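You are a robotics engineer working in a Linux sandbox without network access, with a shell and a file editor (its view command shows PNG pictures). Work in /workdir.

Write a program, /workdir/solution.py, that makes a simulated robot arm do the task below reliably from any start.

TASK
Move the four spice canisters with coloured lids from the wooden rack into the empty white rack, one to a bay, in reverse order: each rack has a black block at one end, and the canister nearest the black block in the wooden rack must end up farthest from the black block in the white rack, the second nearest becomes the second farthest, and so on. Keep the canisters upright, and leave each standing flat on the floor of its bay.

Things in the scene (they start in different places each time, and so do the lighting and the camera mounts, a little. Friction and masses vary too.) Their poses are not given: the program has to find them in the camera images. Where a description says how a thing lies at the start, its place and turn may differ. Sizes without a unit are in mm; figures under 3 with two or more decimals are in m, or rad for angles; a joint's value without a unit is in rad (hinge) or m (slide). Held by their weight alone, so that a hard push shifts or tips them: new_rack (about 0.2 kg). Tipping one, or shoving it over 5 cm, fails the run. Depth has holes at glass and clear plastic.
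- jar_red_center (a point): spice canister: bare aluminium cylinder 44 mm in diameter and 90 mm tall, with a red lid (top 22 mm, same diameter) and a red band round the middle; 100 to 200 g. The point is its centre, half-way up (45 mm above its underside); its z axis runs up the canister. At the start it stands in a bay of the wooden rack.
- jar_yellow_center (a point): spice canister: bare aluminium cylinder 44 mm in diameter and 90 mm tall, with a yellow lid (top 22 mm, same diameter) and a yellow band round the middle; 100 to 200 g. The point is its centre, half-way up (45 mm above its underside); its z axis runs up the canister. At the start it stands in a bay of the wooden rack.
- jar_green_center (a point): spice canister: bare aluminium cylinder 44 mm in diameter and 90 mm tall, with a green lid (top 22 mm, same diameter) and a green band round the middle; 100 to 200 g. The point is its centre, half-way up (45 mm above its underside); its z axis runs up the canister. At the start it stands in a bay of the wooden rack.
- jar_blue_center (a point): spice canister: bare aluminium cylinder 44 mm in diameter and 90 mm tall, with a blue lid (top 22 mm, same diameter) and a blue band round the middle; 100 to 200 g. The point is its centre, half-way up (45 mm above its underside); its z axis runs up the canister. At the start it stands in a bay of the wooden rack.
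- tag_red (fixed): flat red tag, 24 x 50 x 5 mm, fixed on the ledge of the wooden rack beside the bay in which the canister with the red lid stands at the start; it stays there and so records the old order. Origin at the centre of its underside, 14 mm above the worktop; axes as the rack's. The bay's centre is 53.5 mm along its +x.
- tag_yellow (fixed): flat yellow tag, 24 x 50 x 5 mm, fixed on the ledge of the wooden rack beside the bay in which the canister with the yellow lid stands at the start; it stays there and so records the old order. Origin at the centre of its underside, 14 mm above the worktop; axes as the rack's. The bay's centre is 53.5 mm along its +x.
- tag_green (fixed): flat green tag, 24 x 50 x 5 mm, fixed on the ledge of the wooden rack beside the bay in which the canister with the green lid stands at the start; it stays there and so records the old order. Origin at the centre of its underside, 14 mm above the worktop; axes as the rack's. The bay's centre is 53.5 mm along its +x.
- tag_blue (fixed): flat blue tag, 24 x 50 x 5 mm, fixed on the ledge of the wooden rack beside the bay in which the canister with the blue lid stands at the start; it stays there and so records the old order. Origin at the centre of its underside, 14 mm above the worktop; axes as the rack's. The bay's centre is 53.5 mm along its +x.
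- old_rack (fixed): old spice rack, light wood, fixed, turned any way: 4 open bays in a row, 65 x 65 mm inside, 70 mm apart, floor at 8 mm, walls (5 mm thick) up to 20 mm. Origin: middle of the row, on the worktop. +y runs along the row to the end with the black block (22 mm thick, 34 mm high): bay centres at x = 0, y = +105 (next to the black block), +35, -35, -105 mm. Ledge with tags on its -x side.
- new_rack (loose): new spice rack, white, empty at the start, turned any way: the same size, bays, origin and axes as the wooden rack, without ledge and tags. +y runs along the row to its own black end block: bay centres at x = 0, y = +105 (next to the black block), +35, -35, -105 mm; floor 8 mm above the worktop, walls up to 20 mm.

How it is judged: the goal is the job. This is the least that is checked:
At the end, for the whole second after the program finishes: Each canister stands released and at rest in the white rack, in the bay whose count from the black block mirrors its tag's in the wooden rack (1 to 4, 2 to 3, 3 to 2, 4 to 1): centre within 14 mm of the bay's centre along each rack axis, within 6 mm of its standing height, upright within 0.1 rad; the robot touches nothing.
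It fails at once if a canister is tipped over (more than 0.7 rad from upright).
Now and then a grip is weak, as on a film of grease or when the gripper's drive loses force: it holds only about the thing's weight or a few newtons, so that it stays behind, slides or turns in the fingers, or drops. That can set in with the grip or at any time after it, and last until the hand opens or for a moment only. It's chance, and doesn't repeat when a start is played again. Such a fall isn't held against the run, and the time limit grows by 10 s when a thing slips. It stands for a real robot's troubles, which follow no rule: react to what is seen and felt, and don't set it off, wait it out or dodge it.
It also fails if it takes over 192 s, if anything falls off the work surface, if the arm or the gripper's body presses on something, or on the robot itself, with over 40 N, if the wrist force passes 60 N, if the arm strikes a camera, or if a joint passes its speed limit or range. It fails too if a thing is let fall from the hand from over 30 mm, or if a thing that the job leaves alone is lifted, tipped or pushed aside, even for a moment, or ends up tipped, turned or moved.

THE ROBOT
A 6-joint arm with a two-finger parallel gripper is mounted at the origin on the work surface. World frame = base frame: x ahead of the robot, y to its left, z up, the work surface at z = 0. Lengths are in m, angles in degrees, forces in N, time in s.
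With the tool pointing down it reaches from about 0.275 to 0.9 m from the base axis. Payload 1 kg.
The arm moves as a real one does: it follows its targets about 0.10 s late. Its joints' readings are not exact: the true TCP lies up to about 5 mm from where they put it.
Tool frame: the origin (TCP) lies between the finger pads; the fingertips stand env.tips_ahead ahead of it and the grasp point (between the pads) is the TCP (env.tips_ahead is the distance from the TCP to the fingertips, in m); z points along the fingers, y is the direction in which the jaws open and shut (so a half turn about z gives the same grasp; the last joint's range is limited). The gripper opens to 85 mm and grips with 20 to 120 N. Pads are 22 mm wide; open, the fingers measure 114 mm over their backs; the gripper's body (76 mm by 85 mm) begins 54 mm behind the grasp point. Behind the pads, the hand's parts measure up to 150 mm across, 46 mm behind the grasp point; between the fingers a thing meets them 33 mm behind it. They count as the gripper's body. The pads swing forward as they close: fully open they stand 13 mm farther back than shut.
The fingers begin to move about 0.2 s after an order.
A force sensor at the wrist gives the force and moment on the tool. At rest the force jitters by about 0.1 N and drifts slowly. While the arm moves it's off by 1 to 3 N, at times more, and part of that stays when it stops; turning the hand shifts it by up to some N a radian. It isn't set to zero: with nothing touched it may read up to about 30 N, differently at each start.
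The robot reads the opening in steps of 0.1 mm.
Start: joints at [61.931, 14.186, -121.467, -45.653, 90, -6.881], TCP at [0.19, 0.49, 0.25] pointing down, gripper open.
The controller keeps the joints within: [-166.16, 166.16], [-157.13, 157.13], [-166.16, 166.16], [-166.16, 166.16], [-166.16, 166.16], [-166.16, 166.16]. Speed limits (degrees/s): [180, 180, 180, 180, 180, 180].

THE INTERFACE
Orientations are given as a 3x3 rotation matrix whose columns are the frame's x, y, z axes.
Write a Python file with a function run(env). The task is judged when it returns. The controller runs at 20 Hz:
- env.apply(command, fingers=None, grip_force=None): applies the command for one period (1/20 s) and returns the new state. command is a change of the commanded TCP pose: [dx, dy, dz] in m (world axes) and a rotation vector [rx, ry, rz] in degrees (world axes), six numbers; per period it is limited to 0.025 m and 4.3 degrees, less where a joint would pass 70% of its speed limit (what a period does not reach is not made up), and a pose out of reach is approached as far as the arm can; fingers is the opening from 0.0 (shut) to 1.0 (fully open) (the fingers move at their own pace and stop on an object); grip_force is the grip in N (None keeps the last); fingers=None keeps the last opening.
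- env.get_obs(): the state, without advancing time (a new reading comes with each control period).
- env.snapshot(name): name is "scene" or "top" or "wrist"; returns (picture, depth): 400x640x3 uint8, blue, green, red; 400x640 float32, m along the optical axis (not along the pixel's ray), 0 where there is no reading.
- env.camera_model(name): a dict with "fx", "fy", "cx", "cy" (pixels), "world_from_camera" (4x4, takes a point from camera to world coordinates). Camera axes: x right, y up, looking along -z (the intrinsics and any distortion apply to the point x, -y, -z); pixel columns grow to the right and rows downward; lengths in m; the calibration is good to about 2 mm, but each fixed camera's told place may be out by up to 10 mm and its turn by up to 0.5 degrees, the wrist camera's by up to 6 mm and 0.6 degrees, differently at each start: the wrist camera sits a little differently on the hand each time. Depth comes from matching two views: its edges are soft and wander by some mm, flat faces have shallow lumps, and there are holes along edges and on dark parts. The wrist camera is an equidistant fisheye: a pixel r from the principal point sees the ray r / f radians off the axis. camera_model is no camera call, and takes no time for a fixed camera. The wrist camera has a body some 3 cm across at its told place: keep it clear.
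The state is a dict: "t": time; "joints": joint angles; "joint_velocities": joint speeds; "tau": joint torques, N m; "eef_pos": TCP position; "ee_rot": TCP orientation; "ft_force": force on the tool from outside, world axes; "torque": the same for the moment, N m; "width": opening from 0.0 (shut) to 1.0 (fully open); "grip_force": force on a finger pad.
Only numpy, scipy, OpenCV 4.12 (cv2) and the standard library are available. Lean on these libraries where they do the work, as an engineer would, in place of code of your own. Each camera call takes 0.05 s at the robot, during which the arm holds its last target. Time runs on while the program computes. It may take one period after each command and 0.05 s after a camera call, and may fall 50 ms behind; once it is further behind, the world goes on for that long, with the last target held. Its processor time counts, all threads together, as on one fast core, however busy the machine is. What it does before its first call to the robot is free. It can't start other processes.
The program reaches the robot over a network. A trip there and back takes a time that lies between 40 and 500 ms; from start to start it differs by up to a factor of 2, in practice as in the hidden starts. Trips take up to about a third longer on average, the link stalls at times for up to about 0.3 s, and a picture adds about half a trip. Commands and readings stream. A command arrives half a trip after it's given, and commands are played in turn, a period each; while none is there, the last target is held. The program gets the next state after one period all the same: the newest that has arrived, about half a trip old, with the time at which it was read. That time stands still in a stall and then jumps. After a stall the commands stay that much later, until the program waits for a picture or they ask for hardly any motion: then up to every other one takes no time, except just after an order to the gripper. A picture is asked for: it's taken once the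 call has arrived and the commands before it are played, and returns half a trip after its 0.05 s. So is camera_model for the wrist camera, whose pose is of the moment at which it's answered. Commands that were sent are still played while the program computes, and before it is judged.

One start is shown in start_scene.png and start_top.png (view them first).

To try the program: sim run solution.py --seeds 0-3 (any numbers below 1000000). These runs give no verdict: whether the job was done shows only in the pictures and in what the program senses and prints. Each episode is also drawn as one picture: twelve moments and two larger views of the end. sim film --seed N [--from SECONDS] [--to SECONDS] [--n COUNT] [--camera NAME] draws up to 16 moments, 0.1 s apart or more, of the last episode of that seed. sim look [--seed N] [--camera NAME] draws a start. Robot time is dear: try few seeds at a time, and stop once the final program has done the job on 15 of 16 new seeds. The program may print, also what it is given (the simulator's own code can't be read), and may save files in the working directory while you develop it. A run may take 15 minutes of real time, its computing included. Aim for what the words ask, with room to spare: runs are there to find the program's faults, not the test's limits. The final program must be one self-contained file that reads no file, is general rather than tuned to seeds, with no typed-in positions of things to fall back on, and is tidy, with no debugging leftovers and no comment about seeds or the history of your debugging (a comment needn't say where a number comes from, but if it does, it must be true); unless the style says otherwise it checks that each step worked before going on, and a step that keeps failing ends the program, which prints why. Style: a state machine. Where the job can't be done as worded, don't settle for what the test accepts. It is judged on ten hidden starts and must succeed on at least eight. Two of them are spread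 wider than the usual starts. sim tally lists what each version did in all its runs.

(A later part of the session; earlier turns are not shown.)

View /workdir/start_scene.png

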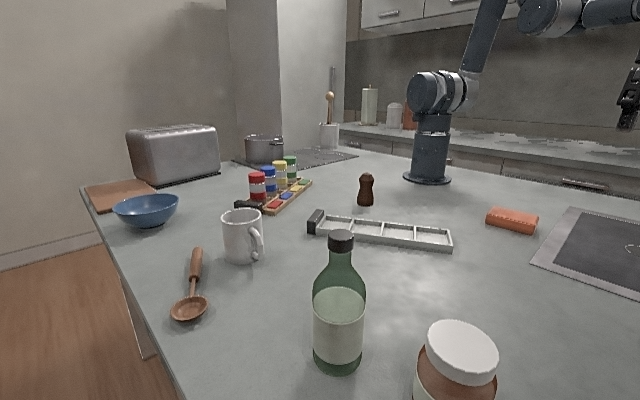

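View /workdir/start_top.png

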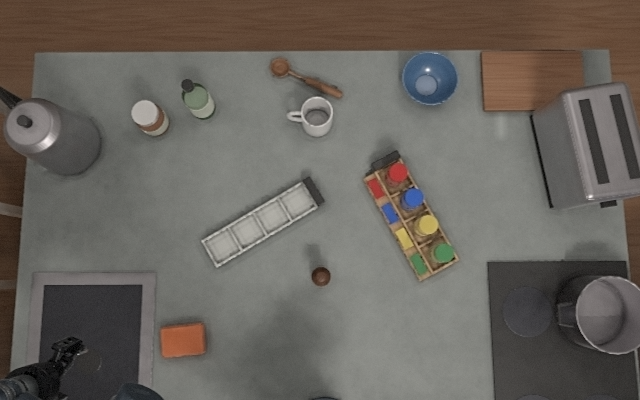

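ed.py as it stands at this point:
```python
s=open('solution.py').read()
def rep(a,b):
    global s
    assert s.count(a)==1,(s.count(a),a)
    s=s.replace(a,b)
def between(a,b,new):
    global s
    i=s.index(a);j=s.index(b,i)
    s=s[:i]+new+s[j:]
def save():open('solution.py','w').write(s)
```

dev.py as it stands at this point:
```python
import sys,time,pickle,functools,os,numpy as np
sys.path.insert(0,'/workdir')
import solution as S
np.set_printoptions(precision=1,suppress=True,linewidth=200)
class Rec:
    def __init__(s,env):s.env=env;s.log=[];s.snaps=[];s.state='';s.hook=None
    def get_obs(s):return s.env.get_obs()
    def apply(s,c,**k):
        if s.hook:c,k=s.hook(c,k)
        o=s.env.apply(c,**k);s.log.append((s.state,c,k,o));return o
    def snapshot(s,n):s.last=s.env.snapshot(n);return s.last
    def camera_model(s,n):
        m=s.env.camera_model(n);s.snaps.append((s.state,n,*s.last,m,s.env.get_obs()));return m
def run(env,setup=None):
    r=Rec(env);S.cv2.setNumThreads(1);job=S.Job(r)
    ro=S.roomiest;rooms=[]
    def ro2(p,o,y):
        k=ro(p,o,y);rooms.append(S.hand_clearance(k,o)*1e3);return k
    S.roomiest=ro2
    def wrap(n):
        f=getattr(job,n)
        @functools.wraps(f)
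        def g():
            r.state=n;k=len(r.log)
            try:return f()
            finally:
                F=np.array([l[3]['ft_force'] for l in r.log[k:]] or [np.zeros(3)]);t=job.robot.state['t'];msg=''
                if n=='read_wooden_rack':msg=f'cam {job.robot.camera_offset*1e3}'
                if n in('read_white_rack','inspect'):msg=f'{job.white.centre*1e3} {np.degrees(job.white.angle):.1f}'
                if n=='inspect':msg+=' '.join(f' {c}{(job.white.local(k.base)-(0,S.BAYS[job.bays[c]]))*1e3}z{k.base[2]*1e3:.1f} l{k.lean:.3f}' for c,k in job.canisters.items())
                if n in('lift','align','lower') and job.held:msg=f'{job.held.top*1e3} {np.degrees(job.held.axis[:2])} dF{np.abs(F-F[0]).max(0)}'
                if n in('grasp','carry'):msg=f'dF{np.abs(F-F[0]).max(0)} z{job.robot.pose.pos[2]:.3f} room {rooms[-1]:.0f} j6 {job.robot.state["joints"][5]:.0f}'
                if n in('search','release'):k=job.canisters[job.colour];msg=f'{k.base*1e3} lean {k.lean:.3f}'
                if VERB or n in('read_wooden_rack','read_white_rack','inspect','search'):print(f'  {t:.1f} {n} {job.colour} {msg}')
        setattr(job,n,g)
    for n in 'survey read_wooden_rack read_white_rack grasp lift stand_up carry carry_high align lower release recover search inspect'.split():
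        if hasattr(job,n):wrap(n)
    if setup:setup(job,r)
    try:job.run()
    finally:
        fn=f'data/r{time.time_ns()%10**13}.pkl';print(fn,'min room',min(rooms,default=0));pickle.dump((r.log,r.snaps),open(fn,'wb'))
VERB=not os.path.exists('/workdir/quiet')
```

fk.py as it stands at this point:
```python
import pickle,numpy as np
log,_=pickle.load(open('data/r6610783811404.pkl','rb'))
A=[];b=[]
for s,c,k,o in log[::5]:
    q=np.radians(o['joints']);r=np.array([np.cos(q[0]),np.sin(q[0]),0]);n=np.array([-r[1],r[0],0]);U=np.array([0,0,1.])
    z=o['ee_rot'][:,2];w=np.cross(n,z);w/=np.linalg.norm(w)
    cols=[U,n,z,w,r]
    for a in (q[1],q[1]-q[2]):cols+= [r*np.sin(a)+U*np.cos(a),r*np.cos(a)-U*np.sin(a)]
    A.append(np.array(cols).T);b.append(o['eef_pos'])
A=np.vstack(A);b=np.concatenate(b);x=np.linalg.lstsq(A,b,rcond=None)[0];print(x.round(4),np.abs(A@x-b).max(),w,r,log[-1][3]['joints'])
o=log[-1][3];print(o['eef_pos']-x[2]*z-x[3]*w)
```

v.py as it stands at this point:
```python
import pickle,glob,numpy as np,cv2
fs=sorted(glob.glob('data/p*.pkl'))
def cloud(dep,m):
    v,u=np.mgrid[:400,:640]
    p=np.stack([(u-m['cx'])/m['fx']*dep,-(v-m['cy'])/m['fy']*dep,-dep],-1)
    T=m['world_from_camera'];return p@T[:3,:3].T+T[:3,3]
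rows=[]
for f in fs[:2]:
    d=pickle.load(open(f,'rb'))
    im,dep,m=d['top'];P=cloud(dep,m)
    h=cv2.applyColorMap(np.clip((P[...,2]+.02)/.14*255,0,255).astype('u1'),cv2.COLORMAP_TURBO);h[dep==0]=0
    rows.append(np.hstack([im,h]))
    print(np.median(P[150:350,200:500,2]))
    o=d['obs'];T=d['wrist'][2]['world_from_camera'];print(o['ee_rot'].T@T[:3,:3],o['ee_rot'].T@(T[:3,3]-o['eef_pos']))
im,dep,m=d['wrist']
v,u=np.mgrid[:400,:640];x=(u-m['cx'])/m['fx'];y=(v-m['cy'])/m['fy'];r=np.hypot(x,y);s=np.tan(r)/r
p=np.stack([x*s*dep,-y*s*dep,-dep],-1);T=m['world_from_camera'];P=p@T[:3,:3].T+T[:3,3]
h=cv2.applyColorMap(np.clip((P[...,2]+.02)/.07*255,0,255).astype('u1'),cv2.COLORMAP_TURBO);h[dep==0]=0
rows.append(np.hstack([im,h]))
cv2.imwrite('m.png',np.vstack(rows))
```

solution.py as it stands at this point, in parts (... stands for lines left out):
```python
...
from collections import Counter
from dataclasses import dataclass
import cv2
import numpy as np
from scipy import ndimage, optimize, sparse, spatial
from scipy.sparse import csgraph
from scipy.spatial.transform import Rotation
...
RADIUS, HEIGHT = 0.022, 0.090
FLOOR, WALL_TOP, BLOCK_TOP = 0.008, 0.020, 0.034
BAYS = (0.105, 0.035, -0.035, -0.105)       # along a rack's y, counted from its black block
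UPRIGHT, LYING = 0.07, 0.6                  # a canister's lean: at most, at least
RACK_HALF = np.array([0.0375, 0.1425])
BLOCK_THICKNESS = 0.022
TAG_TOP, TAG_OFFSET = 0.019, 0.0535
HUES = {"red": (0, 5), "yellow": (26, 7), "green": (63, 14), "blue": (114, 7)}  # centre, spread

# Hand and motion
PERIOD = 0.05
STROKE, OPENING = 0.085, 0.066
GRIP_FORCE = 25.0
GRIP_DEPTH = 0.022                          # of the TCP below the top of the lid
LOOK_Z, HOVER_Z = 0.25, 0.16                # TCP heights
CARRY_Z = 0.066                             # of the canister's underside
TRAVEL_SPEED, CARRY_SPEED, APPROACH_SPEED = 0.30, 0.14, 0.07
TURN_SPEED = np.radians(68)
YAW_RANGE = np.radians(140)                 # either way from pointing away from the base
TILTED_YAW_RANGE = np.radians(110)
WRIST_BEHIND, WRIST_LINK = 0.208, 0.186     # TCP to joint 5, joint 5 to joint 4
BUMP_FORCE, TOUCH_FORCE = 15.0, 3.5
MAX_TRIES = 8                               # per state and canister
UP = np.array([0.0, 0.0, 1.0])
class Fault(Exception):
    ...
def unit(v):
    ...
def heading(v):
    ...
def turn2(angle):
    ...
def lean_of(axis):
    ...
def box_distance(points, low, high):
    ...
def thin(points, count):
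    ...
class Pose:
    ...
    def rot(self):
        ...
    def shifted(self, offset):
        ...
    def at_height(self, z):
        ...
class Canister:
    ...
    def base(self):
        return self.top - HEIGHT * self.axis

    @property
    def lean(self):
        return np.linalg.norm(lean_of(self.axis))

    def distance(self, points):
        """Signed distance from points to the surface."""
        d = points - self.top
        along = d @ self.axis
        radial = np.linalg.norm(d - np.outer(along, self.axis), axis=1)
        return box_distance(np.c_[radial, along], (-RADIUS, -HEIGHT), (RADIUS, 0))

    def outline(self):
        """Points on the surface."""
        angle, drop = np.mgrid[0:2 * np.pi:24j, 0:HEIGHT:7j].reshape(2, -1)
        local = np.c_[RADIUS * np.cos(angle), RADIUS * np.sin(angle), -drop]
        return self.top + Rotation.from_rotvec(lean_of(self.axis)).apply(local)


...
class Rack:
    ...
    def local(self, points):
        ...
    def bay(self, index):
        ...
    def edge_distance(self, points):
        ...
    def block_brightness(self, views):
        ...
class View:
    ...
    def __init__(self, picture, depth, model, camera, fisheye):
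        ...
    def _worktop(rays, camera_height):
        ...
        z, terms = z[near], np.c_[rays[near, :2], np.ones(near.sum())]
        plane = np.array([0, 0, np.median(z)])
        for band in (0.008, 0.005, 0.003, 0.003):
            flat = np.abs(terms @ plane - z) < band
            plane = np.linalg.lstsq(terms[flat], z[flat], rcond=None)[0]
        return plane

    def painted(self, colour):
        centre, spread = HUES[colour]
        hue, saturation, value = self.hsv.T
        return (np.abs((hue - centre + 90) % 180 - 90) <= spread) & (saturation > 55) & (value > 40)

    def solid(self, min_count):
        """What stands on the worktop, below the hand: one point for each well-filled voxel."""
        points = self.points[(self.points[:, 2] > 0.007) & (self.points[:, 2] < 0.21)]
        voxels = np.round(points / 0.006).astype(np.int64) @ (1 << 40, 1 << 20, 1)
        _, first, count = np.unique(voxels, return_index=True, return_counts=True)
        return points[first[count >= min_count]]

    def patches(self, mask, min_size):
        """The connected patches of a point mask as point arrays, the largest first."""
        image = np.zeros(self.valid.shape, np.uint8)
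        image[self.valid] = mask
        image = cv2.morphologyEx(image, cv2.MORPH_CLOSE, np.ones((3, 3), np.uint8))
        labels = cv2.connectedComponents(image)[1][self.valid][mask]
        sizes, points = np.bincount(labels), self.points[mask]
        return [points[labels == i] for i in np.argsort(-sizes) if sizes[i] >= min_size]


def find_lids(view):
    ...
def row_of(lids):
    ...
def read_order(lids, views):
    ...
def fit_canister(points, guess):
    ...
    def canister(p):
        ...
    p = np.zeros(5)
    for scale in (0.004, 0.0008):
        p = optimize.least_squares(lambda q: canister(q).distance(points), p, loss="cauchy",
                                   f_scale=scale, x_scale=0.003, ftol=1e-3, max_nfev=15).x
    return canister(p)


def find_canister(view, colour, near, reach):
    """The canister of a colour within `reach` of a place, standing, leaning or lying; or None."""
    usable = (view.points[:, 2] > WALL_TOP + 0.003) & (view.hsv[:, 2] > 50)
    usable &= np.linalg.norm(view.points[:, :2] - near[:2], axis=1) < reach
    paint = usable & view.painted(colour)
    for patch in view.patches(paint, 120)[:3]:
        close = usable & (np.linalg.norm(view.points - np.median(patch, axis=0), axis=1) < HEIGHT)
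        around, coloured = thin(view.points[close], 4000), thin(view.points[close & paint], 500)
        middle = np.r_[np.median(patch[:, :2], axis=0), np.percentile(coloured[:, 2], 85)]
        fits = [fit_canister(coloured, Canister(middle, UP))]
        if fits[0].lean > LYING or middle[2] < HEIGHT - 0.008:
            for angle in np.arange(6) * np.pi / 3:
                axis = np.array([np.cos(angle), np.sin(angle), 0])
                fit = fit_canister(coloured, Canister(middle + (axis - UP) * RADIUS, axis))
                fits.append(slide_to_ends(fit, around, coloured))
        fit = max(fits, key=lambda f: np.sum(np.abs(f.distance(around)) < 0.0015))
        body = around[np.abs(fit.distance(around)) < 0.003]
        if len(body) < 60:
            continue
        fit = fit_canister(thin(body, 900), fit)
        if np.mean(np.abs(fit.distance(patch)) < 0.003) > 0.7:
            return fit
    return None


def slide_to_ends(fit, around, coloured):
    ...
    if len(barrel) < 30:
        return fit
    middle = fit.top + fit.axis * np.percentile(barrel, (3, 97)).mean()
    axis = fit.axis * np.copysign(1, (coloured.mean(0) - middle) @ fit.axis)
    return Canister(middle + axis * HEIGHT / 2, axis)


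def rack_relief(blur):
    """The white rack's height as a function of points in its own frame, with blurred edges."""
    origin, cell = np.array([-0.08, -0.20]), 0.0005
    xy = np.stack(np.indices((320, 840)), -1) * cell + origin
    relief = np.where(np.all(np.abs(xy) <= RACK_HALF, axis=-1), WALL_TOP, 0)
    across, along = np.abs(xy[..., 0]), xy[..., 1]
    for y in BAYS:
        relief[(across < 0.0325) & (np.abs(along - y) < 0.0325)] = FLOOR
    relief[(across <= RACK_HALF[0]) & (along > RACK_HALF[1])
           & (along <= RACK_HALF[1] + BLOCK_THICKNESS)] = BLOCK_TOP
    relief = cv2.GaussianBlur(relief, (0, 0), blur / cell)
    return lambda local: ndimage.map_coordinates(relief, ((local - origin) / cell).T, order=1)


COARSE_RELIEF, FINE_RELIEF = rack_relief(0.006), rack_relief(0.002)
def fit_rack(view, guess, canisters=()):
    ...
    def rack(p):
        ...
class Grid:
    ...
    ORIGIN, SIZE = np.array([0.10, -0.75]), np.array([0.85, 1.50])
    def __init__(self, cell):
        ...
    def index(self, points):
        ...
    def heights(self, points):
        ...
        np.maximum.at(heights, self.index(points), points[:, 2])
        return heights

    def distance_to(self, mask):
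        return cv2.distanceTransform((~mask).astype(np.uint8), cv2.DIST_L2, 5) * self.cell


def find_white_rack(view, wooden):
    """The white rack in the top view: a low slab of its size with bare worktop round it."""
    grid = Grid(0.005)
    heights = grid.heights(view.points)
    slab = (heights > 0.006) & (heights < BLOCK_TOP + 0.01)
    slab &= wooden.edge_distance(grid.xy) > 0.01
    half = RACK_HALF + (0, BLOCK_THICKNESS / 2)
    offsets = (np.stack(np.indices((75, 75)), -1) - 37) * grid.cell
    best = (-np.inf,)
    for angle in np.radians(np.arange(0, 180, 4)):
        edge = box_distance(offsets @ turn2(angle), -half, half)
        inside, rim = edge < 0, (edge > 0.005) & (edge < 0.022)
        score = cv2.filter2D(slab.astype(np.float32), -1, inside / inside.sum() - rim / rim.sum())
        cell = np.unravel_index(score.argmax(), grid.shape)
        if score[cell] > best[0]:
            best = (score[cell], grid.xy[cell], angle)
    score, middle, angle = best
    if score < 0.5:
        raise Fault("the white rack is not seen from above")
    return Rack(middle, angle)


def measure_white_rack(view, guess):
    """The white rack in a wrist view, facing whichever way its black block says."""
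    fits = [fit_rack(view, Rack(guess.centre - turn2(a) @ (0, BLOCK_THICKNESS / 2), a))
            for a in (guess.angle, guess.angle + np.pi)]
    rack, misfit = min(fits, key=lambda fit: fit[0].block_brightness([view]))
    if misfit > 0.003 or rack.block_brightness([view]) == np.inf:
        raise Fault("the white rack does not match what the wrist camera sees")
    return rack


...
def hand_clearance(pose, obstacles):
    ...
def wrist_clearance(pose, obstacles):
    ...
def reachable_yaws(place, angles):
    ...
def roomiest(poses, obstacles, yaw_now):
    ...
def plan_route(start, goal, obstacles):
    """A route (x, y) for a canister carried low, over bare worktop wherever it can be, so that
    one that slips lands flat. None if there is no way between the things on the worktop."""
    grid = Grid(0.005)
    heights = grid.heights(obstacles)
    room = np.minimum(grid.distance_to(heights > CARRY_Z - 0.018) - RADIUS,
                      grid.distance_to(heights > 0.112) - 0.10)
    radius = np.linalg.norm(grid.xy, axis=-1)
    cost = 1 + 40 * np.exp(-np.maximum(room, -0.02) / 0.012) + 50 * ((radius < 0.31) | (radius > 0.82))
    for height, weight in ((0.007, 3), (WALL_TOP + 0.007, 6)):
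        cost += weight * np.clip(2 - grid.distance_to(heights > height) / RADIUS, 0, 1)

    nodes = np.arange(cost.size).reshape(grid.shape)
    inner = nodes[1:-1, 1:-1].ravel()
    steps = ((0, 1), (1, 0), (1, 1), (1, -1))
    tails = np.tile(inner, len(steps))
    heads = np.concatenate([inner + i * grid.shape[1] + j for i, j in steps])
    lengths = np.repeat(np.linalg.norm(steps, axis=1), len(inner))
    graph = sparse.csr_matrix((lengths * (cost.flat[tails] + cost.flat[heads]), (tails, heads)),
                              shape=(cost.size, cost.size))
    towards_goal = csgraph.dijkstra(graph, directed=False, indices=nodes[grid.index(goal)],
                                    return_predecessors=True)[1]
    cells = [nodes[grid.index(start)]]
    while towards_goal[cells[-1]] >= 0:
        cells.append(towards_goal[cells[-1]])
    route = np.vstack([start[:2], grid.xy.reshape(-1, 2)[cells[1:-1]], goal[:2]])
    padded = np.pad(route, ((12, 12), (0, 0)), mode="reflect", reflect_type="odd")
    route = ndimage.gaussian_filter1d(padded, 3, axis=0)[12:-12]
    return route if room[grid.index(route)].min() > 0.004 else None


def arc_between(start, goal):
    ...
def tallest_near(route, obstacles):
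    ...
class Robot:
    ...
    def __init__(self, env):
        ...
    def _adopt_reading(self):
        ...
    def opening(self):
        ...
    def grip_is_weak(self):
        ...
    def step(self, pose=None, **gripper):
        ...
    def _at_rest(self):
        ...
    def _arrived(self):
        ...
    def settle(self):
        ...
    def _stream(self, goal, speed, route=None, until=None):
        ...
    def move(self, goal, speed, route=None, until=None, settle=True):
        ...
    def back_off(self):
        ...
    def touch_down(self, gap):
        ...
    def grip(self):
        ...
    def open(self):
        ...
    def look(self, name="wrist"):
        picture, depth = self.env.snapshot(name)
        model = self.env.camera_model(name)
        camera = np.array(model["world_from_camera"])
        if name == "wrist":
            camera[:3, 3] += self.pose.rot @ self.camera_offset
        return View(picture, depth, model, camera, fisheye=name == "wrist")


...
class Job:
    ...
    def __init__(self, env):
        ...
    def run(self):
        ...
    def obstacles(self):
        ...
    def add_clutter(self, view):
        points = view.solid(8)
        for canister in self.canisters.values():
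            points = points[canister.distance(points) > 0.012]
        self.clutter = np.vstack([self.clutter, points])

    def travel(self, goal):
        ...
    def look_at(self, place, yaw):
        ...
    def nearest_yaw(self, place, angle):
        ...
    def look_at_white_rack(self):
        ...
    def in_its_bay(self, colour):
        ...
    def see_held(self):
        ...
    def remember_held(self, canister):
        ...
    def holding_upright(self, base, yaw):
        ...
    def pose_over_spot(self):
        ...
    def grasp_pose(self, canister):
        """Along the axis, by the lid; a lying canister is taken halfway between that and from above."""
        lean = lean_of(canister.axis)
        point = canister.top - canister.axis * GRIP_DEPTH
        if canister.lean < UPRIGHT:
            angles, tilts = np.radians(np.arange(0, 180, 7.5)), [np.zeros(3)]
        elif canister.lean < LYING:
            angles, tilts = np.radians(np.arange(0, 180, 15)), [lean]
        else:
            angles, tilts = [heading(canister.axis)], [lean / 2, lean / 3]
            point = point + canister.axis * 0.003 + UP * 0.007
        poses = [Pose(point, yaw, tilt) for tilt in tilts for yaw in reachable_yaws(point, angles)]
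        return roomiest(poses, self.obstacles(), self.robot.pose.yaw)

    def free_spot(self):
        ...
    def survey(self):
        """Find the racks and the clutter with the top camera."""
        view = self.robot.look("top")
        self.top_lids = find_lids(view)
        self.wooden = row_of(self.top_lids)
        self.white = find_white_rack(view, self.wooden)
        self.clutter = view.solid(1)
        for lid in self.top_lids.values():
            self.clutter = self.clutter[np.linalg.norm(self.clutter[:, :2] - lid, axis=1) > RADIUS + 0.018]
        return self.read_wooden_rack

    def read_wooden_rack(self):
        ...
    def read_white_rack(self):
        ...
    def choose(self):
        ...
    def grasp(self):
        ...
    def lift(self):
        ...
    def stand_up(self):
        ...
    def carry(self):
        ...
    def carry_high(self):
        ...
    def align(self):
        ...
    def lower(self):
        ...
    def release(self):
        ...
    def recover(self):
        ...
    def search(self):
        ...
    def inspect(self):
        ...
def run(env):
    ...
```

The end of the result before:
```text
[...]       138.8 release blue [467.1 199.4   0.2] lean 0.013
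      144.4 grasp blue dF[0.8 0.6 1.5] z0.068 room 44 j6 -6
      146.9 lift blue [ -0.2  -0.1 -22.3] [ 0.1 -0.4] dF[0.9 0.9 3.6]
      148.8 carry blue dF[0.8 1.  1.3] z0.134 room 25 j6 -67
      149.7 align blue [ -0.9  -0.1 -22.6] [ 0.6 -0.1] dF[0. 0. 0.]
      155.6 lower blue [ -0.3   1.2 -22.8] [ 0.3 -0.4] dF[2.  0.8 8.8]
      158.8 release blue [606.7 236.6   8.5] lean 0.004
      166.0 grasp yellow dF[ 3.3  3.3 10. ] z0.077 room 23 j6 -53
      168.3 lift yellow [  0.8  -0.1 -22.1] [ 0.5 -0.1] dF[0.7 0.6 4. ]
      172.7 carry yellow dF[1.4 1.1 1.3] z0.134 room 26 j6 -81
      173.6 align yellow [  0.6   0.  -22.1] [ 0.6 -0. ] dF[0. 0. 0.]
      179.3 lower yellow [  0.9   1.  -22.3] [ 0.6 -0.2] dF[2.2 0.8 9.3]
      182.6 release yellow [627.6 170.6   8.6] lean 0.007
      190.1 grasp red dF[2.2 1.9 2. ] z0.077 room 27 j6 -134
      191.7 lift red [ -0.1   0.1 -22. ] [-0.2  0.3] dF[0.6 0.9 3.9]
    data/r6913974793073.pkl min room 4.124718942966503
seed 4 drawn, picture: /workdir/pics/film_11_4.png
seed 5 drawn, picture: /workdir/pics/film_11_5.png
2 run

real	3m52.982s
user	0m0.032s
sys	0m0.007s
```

```bash
cd /workdir; wc -l solution.py; sim film --seed 5 --from 26.9 --to 28.1 --n 12 --camera scene; sim film --seed 5 --from 47 --to 66 --n 8 --camera wrist; ls -la data | tail -4
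```

```text
932 solution.py
picture: /workdir/pics/part_1_5.png
picture: /workdir/pics/part_2_5.png
-rw-r--r-- 1 agent agent 29210412 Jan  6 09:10 r6610118754480.pkl
-rw-r--r-- 1 agent agent 20285371 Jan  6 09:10 r6610783811404.pkl
-rw-r--r-- 1 agent agent 67108864 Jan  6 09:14 r6891491515829.pkl
-rw-r--r-- 1 agent agent 67108864 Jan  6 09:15 r6913974793073.pkl
```

View /workdir/pics/part_1_5.png

View /workdir/pics/part_2_5.png

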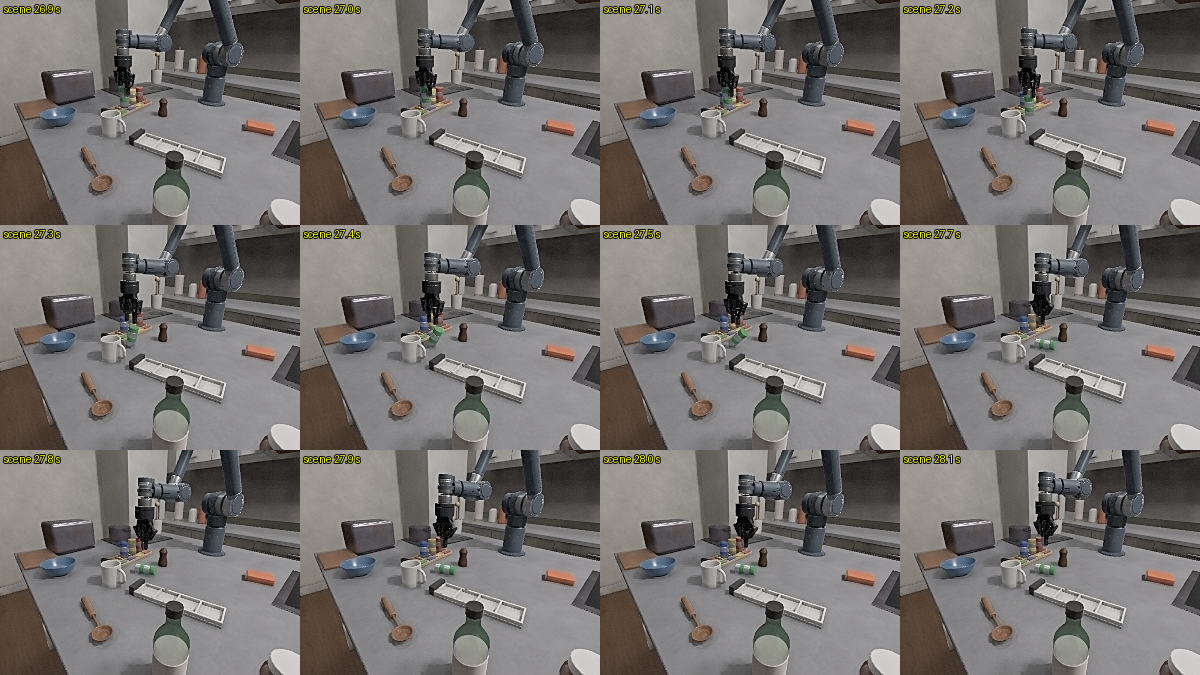

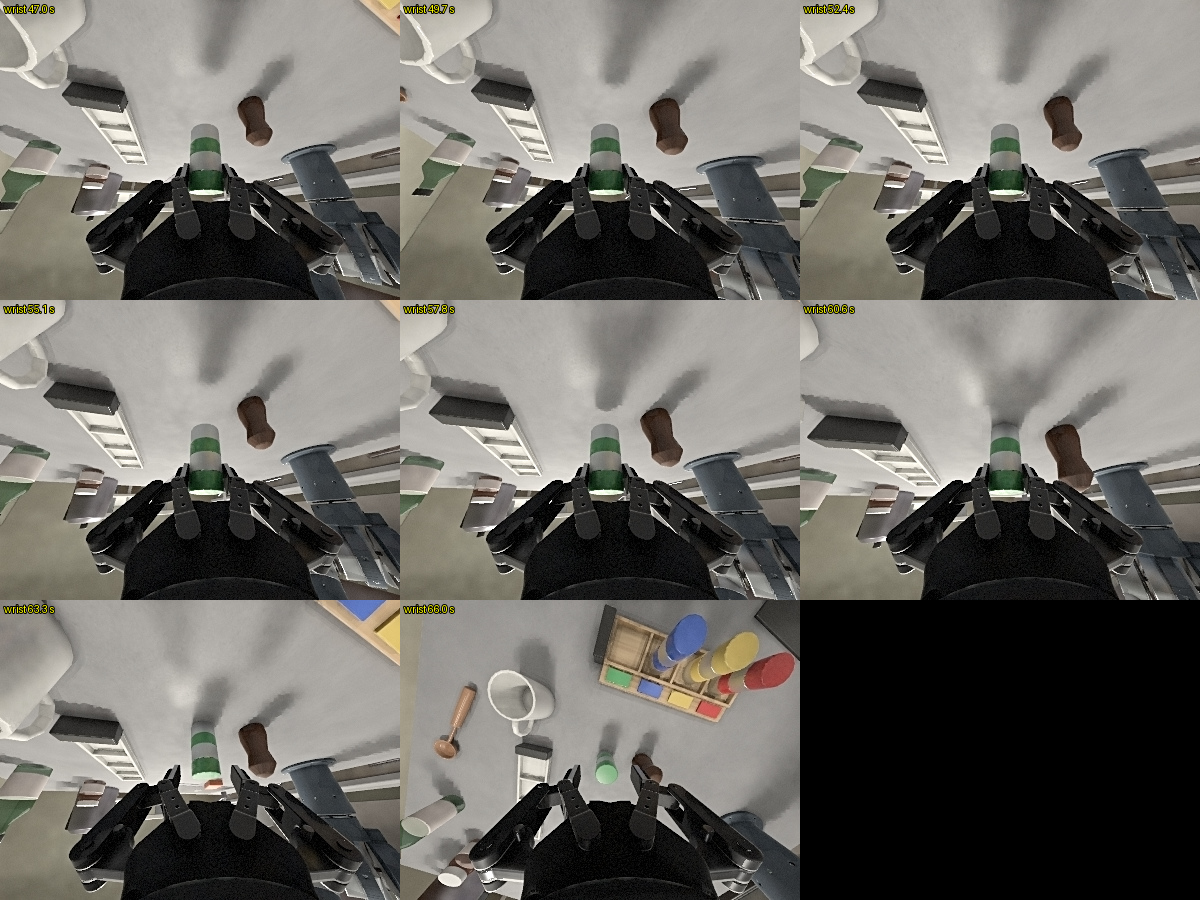

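```bash
cd /workdir; rm data/r6891491515829.pkl data/r6913974793073.pkl; python3 - <<'E'
from ed import *
rep("GRIP_DEPTH = 0.022","GRIP_DEPTH = 0.017")
rep("CARRY_Z = 0.066","CARRY_Z = 0.048")
rep("TRAVEL_SPEED, CARRY_SPEED, APPROACH_SPEED = 0.30, 0.14, 0.07","TRAVEL_SPEED, CARRY_SPEED, APPROACH_SPEED = 0.33, 0.12, 0.07")
rep("heights > CARRY_Z - 0.018","heights > CARRY_Z - 0.007")
rep("heights > 0.112","heights > FLOOR + HEIGHT + 0.006")
rep("point = point + canister.axis * 0.003 + UP * 0.007","point = point + UP * 0.007")
between("    def distance(self, points):","    def outline",'''    def cylindrical(self, points):
        """Distance from the axis, and height above the lid along it."""
        along = (points - self.top) @ self.axis
        return np.linalg.norm(points - self.top - np.outer(along, self.axis), axis=1), along

    def distance(self, points):
        """Signed distance from points to the surface."""
        return box_distance(np.column_stack(self.cylindrical(points)), (-RADIUS, -HEIGHT), (RADIUS, 0))

''')
between("def find_canister","def rack_relief",'''def anchor_at_lid(fit, coloured):
    """Seen from the side, a fit is free to slide along its axis: end it where the paint ends."""
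    radial, along = fit.cylindrical(coloured)
    on_barrel = radial < RADIUS + 0.003
    if np.sum((np.abs(along) < 0.002) & (radial < RADIUS - 0.006)) > 15 or not on_barrel.any():
        return fit
    return Canister(fit.top + fit.axis * np.percentile(along[on_barrel], 99), fit.axis)


def find_canister(view, colour, near, reach):
    """The canister of a colour within `reach` of a place, standing, leaning or lying; or None."""
    usable = (view.points[:, 2] > WALL_TOP + 0.003) & (view.hsv[:, 2] > 50)
    usable &= np.linalg.norm(view.points[:, :2] - near[:2], axis=1) < reach
    paint = usable & view.painted(colour)
    for patch in view.patches(paint, 120)[:3]:
        close = usable & (np.linalg.norm(view.points - np.median(patch, axis=0), axis=1) < HEIGHT)
        around, coloured = thin(view.points[close], 4000), thin(view.points[close & paint], 500)
        if len(coloured) < 60:
            continue
        middle = np.r_[np.median(patch[:, :2], axis=0), np.percentile(coloured[:, 2], 85)]
        fits = [fit_canister(coloured, Canister(middle, UP))]
        if fits[0].lean > LYING or middle[2] < HEIGHT - 0.008:
            for angle in np.arange(4) * np.pi / 4:
                axis = np.array([np.cos(angle), np.sin(angle), 0])
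                fit = fit_canister(coloured, Canister(middle - UP * RADIUS + axis * HEIGHT / 2, axis))
                fits += [fit, Canister(fit.base, -fit.axis)]
        fit = max((anchor_at_lid(fit, coloured) for fit in fits),
                  key=lambda fit: np.sum(np.abs(fit.distance(around)) < 0.0015))
        body = around[np.abs(fit.distance(around)) < 0.003]
        if len(body) < 60:
            continue
        fit = anchor_at_lid(fit_canister(thin(body, 900), fit), coloured)
        if np.mean(np.abs(fit.distance(patch)) < 0.003) > 0.7:
            return fit
    return None


''')
save()
s=open('dev.py').read()
s=s.replace("s.snaps.append((s.state,n,*s.last,m,s.env.get_obs()))","s.snaps.append((s.state,n,*s.last,m,s.env.get_obs()))").replace("pickle.dump((r.log,r.snaps),open(fn,'wb'))","pickle.dump((r.log,[(a,b,c,(d*1e4).astype('u2'),e,f) for a,b,c,d,e,f in r.snaps[:46]]),open(fn,'wb'))")
open('dev.py','w').write(s)
E
cat > t4.py <<'E'
import pickle,glob,numpy as np,cv2,time
from solution import *
np.set_printoptions(precision=3,suppress=True)
for f,c in (('data/r6610118754480.pkl','green'),('data/r6610783811404.pkl','red')):
  log,snaps=pickle.load(open(f,'rb'))
  for tag,n,im,d,m,o in snaps[4:]:
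    v=View(im,d,m,m['world_from_camera'],True);t=time.process_time()
    print(tag,find_canister(v,c,o['eef_pos'],.35),round(time.process_time()-t,2))
# other colours should not be found anywhere but on the canisters; white-rack scores
import solution
for f in sorted(glob.glob('data/p*.pkl')):
    d=pickle.load(open(f,'rb'));im,dep,m=d['top'];v=View(im,dep,m,m['world_from_camera'],False)
    grid=Grid(.005);h=grid.heights(v.points);slab=(h>.006)&(h<.044)
    cv2.imwrite(f'slab{f[-6]}{f[-5]}.png',slab.astype('u1')*255)
cv2.imwrite('m.png',cv2.resize(np.vstack([np.hstack([cv2.imread(f) for f in sorted(glob.glob('slab*'))[i:i+2]]) for i in (0,2)]),None,fx=2,fy=2,interpolation=0))
E
OMP_NUM_THREADS=1 python3 t4.py; rm slab*
```

View /workdir/m.png

```text
grasp Canister(top=array([0.564, 0.155, 0.098]), axis=array([0.006, 0.002, 1.   ])) 0.06
lift Canister(top=array([0.565, 0.155, 0.156]), axis=array([0.001, 0.004, 1.   ])) 0.06
search Canister(top=array([ 0.413, -0.13 ,  0.019]), axis=array([-0.891, -0.357, -0.281])) 0.18
inspect Canister(top=array([ 0.379, -0.056,  0.021]), axis=array([-0.832, -0.555, -0.005])) 0.18
grasp Canister(top=array([ 0.378, -0.057,  0.021]), axis=array([-0.832, -0.555,  0.001])) 0.15
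search Canister(top=array([ 0.379, -0.057,  0.021]), axis=array([-0.827, -0.562, -0.001])) 0.17
search Canister(top=array([ 0.379, -0.056,  0.021]), axis=array([-0.834, -0.552, -0.003])) 0.18
search Canister(top=array([ 0.379, -0.058,  0.021]), axis=array([-0.828, -0.561,  0.006])) 0.19
search Canister(top=array([ 0.38 , -0.058,  0.021]), axis=array([-0.816, -0.579, -0.001])) 0.19
search Canister(top=array([ 0.379, -0.057,  0.021]), axis=array([-0.85 , -0.526,  0.012])) 0.18
grasp Canister(top=array([ 0.379, -0.057,  0.021]), axis=array([-0.83 , -0.557,  0.004])) 0.15
search Canister(top=array([ 0.38 , -0.057,  0.021]), axis=array([-0.831, -0.556,  0.001])) 0.16
grasp Canister(top=array([ 0.466, -0.019,  0.098]), axis=array([0.004, 0.001, 1.   ])) 0.07
lift Canister(top=array([ 0.466, -0.02 ,  0.156]), axis=array([-0.001, -0.008,  1.   ])) 0.07
search Canister(top=array([0.546, 0.283, 0.021]), axis=array([ 0.648,  0.762, -0.001])) 0.17
inspect Canister(top=array([0.539, 0.282, 0.021]), axis=array([0.652, 0.758, 0.005])) 0.22
grasp Canister(top=array([0.546, 0.28 , 0.022]), axis=array([0.657, 0.754, 0.006])) 0.18
carry_high Canister(top=array([0.573, 0.249, 0.165]), axis=array([-0.003,  0.012,  1.   ])) 0.06
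align Canister(top=array([0.572, 0.248, 0.156]), axis=array([ 0.   , -0.003,  1.   ])) 0.05
```

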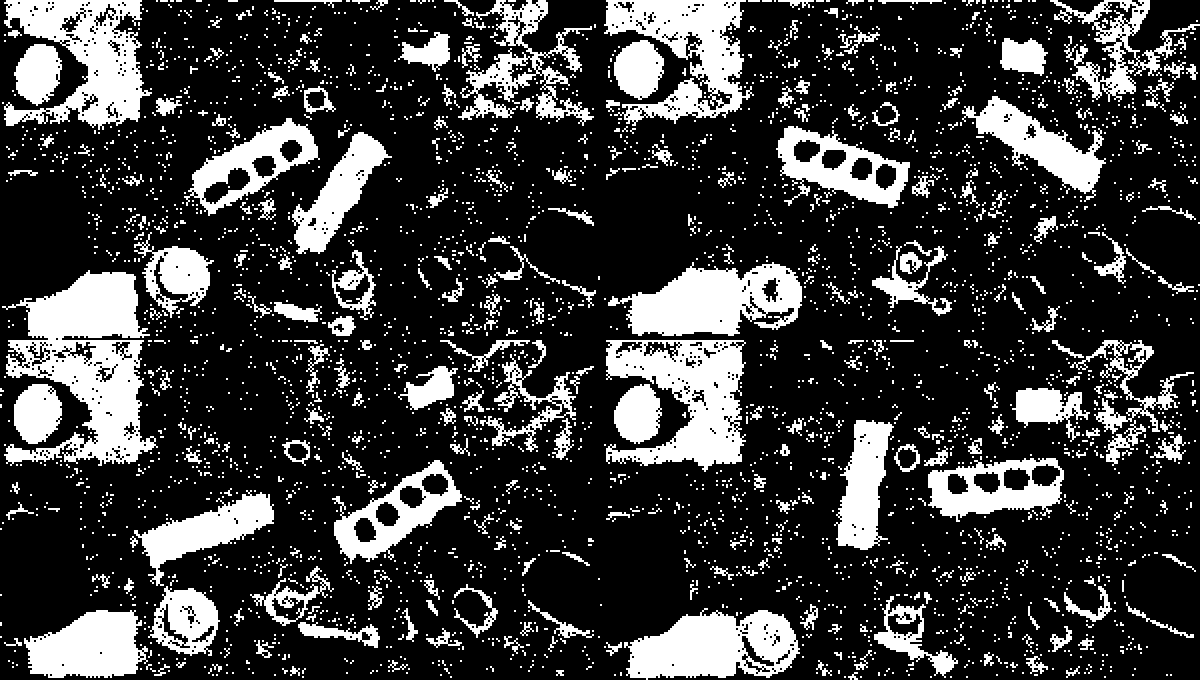

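```bash
cd /workdir; python3 - <<'E'
from ed import *
rep('''            camera[:3, 3] += self.pose.rot @ self.camera_offset
''','''            camera[:3, 3] += self.pose.rot @ self.camera_offset
        else:
            depth = cv2.medianBlur(depth, 5)
''')
rep("def solid(self, min_count):","def solid(self, min_height, min_count):")
rep("(self.points[:, 2] > 0.007) & (self.points[:, 2] < 0.21)","(self.points[:, 2] > min_height) & (self.points[:, 2] < 0.21)")
rep("view.solid(8)","view.solid(min_height=0.007, min_count=8)")
rep("view.solid(1)","view.solid(min_height=0.011, min_count=1)")
rep("slab = (heights > 0.006)","slab = (heights > 0.0055)")
save()
E
cat > t5.py <<'E'
import pickle,glob,numpy as np,cv2,time
import solution as S
from solution import *
class Env:
    def __init__(s,sn):s.sn=sn;s.i=-1
    def get_obs(s):return s.sn[0][5]
    def snapshot(s,n):s.i+=1;return s.sn[s.i][2:4]
    def camera_model(s,n):return s.sn[s.i][4]
ims=[]
f2=cv2.filter2D
for f in sorted(glob.glob('data/r*.pkl'))[:4]:
    log,sn=pickle.load(open(f,'rb'));e=Env(sn);j=Job(e)
    def travel(g):j.robot.pose=g
    j.travel=travel
    sc=[]
    cv2.filter2D=lambda *a:(sc.append(f2(*a)),sc[-1])[1]
    j.survey();M=np.max(sc,0);g=Grid(.005);print('score',M.max(),M[np.linalg.norm(g.xy-j.white.centre,axis=-1)>.17].max())
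    j.read_wooden_rack();j.read_white_rack()
    h=g.heights(j.obstacles());im=cv2.resize(cv2.applyColorMap(np.clip(h/.12*255,0,255).astype('u1'),cv2.COLORMAP_TURBO),None,fx=3,fy=3,interpolation=0)
    for c in j.bays:
        j.colour=c;t=time.process_time();r=plan_route(j.canisters[c].top,j.white.bay(j.bays[c]),j.obstacles());print(c,r is None,time.process_time()-t,len(j.clutter))
        if r is not None:cv2.polylines(im,[(((r-g.ORIGIN)/.005*3+1)[:,::-1]).astype('i4')],False,(255,255,255))
        j.canisters[c]=Canister(j.white.bay(j.bays[c])+UP*.09,UP)
    ims.append(im)
cv2.imwrite('m.png',np.vstack([np.hstack(ims[:2]),np.hstack(ims[2:4])]))
E
OMP_NUM_THREADS=1 python3 t5.py
```

View /workdir/m.png

```text
score 0.774091 0.4854741
Order from the black block of the wooden rack: yellow, red, blue, green
yellow False 0.029497126999999956 15318
red False 0.027670893000000252 15318
blue False 0.027400209000000064 15318
green False 0.026970417999999885 15318
score 0.8508764 0.5015253
Order from the black block of the wooden rack: red, green, yellow, blue
red False 0.02903132399999997 15463
green False 0.02713495699999946 15463
yellow False 0.02724492699999992 15463
blue False 0.02782206499999962 15463
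score 0.8552302 0.5320434
Order from the black block of the wooden rack: green, red, blue, yellow
green False 0.027860333999999654 16587
red False 0.02732902199999998 16587
blue False 0.027224084000000204 16587
yellow False 0.027321882999999936 16587
score 0.8427944 0.4962085
Order from the black block of the wooden rack: red, blue, yellow, green
red False 0.02613441199999933 15358
blue False 0.026212287999999972 15358
yellow False 0.025932698000000087 15358
green False 0.025941565999998417 15358
```

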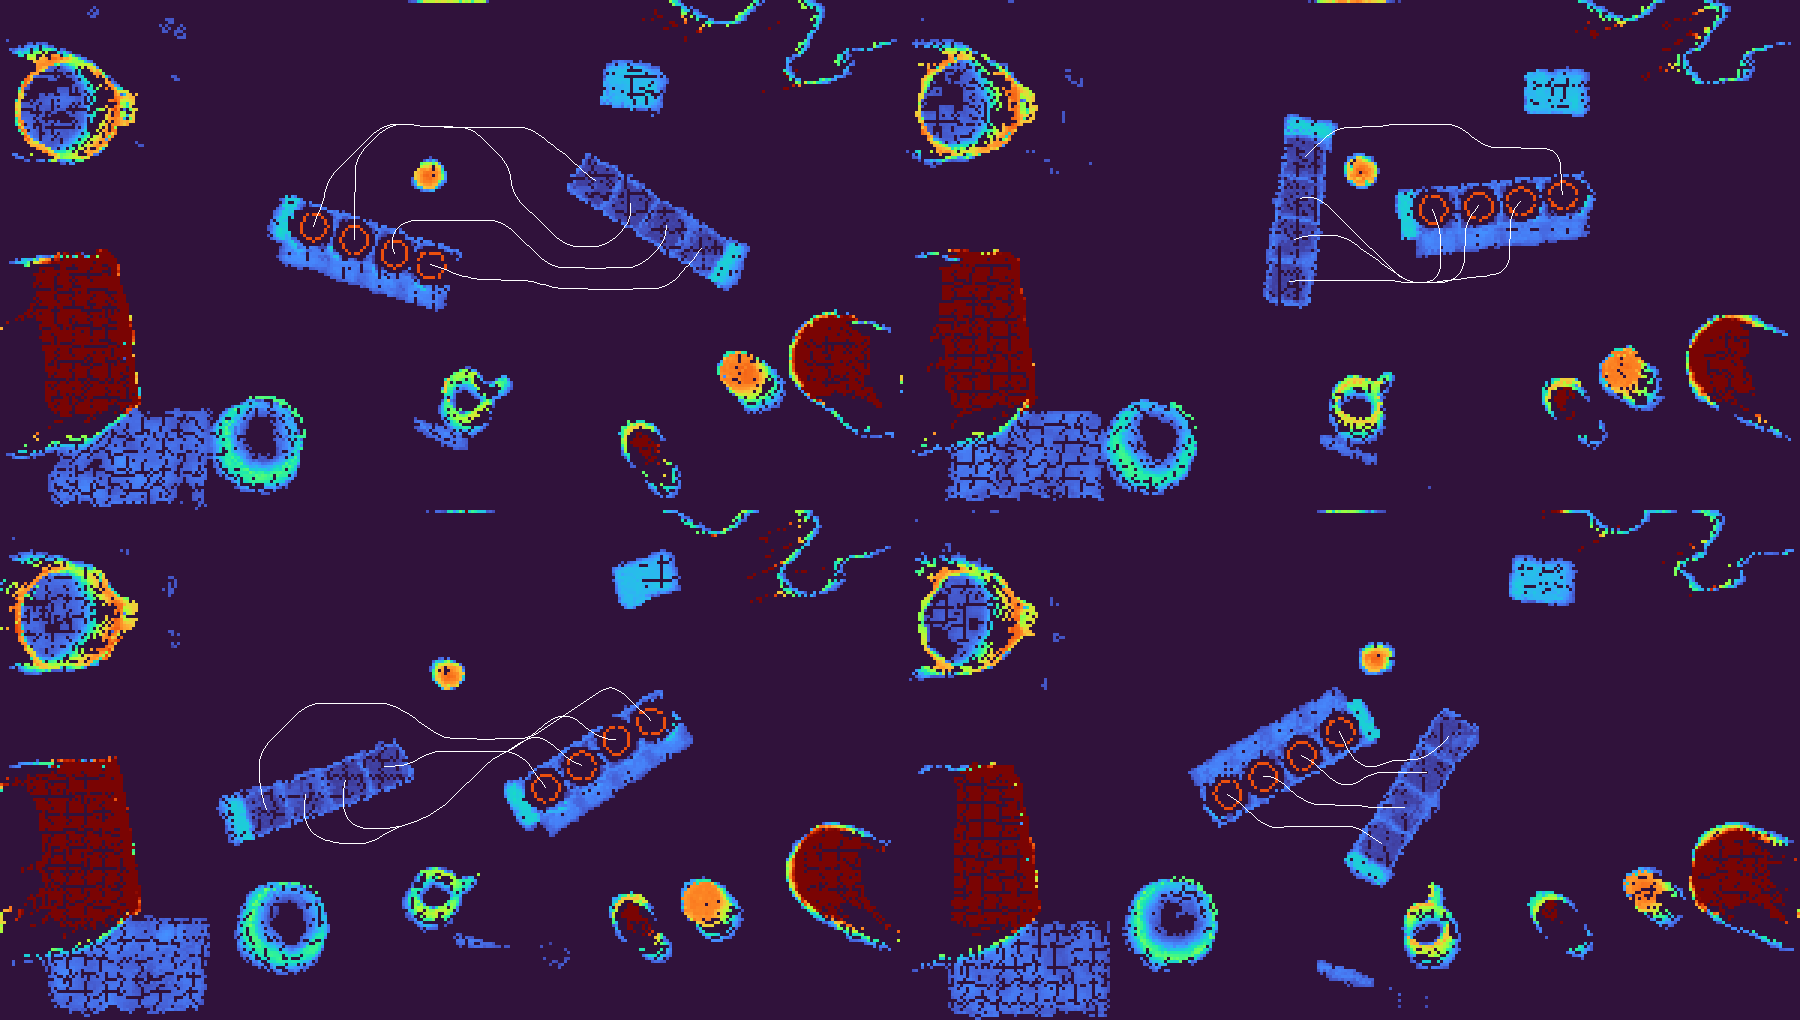

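```bash
cd /workdir; python3 - <<'E'
from ed import *
between("def find_white_rack","    offsets =",'''def find_white_rack(view, wooden):
    """The white rack in the top view, facing either way: a low, pale slab of its size."""
    grid = Grid(0.005)
    _, saturation, value = view.hsv.T
    pale = (saturation < 60) & (value > 0.8 * np.median(value[np.abs(view.points[:, 2]) < 0.003]))
    heights = grid.heights(view.points[pale])
    slab = (heights > 0.0045) & (heights < BLOCK_TOP) & (wooden.edge_distance(grid.xy) > 0.01)
''')
rep("turn2(angle), -half, half)","turn2(angle), -RACK_HALF, RACK_HALF)")
rep("if score < 0.5:","if score < 0.45:")
between("    fits = [fit_rack(view, Rack(guess.centre","    rack, misfit = min(",'''    fits = [fit_rack(view, Rack(guess.centre, guess.angle + turn)) for turn in (0, np.pi)]
''')
between('        """What stands on the worktop','        voxels =','''        """What stands on the worktop, without the robot: one point for each well-filled voxel."""
        robot = cv2.dilate(self._image(self.points[:, 2] > 0.215), np.ones((15, 15), np.uint8))[self.valid]
        points = self.points[(self.points[:, 2] > min_height) & (robot == 0)]
''')
rep('''        image = np.zeros(self.valid.shape, np.uint8)
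        image[self.valid] = mask
        image = cv2.morphologyEx(image, ''','''        image = cv2.morphologyEx(self._image(mask), ''')
rep('''    def painted(self''','''    def _image(self, mask):
        image = np.zeros(self.valid.shape, np.uint8)
        image[self.valid] = mask
        return image

    def painted(self''')
save()
E
OMP_NUM_THREADS=1 python3 t5.py | grep -v False; touch quiet; time sim run dev.py --seeds 10-13
```

```text
score 0.877024 0.42747098
Order from the black block of the wooden rack: yellow, red, blue, green
score 0.94349813 0.3006169
Order from the black block of the wooden rack: red, green, yellow, blue
score 0.9662087 0.29810917
Order from the black block of the wooden rack: green, red, blue, yellow
score 0.920703 0.3537606
Order from the black block of the wooden rack: red, blue, yellow, green
seed 10: ran (111.63 s, 3.73 s of it while the program computed)
  peaks (forces smoothed over 0.04 s; joint_speed as a share of its limit): {'wrist_N': 8.22, 'joint_speed': 0.42}
  printed:
    Order from the black block of the wooden rack: blue, yellow, red, green
      9.3 read_wooden_rack None cam [4.5 1.7 0. ]
      12.4 read_white_rack None [ 517.3 -239.3] 123.3
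    39.7 s, lift, yellow: the grip gave way
      109.4 inspect green [ 518.  -238.8] 123.2 blue[-1.7 -0.8]z7.9 l0.012  yellow[-0.9  2. ]z8.0 l0.016  red[-1.7  1.2]z8.0 l0.012  green[-1.5  2.7]z7.6 l0.011
    109.4 s: all four canisters stand in their bays.
    data/r7207485995495.pkl min room 25.269299074630858
seed 11: ran (113.65 s, 3.17 s of it while the program computed)
  peaks (forces smoothed over 0.04 s; joint_speed as a share of its limit): {'wrist_N': 12.73, 'joint_speed': 0.42}
  printed:
    Order from the black block of the wooden rack: blue, red, green, yellow
      9.1 read_wooden_rack None cam [ 4.9 -2.6  0. ]
      12.8 read_white_rack None [ 385.8 -251.4] 226.9
      111.3 inspect yellow [ 385.9 -250.9] 226.9 blue[0.5 0.8]z8.3 l0.005  red[1.3 2.1]z8.3 l0.013  green[0.4 2.3]z8.4 l0.007  yellow[1.  2.5]z8.4 l0.007
    111.3 s: all four canisters stand in their bays.
    data/r7197122283761.pkl min room 24.043410148679254
seed 12: ran (101.07 s, 2.92 s of it while the program computed)
  peaks (forces smoothed over 0.04 s; joint_speed as a share of its limit): {'wrist_N': 9.17, 'joint_speed': 0.39}
  printed:
    Order from the black block of the wooden rack: red, yellow, green, blue
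      10.3 read_wooden_rack None cam [-1.7 -2.4  0. ]
      14.1 read_white_rack None [552.1 149.7] 221.6
      98.8 inspect blue [552.2 150. ] 221.4 red[-1.8  0.3]z7.2 l0.012  yellow[-1.9  0.4]z7.3 l0.009  green[-0.3  1.1]z7.2 l0.003  blue[-1.3  0.7]z7.4 l0.009
    98.8 s: all four canisters stand in their bays.
    data/r7188603552938.pkl min room 25.40567541752523
seed 13: ran (99.27 s, 2.87 s of it while the program computed)
  peaks (forces smoothed over 0.04 s; joint_speed as a share of its limit): {'wrist_N': 7.3, 'joint_speed': 0.46}
  printed:
    Order from the black block of the wooden rack: red, yellow, green, blue
      10.5 read_wooden_rack None cam [ 1.5 -4.5  0. ]
      13.8 read_white_rack None [595.9 132.5] 181.1
      97.0 inspect blue [596.4 132.5] 181.2 red[-2.5 -1.1]z7.7 l0.007  yellow[-1.1 -0.3]z7.9 l0.002  green[ 0.2 -0.2]z7.8 l0.005  blue[-0.5 -0.6]z7.8 l0.018
    97.0 s: all four canisters stand in their bays.
    data/r7184560096013.pkl min room 23.666641668935146
seed 10 drawn, picture: /workdir/pics/film_15_10.png
seed 11 drawn, picture: /workdir/pics/film_15_11.png
seed 12 drawn, picture: /workdir/pics/film_15_12.png
seed 13 drawn, picture: /workdir/pics/film_15_13.png
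4 run

real	2m53.831s
user	0m0.032s
sys	0m0.012s
```

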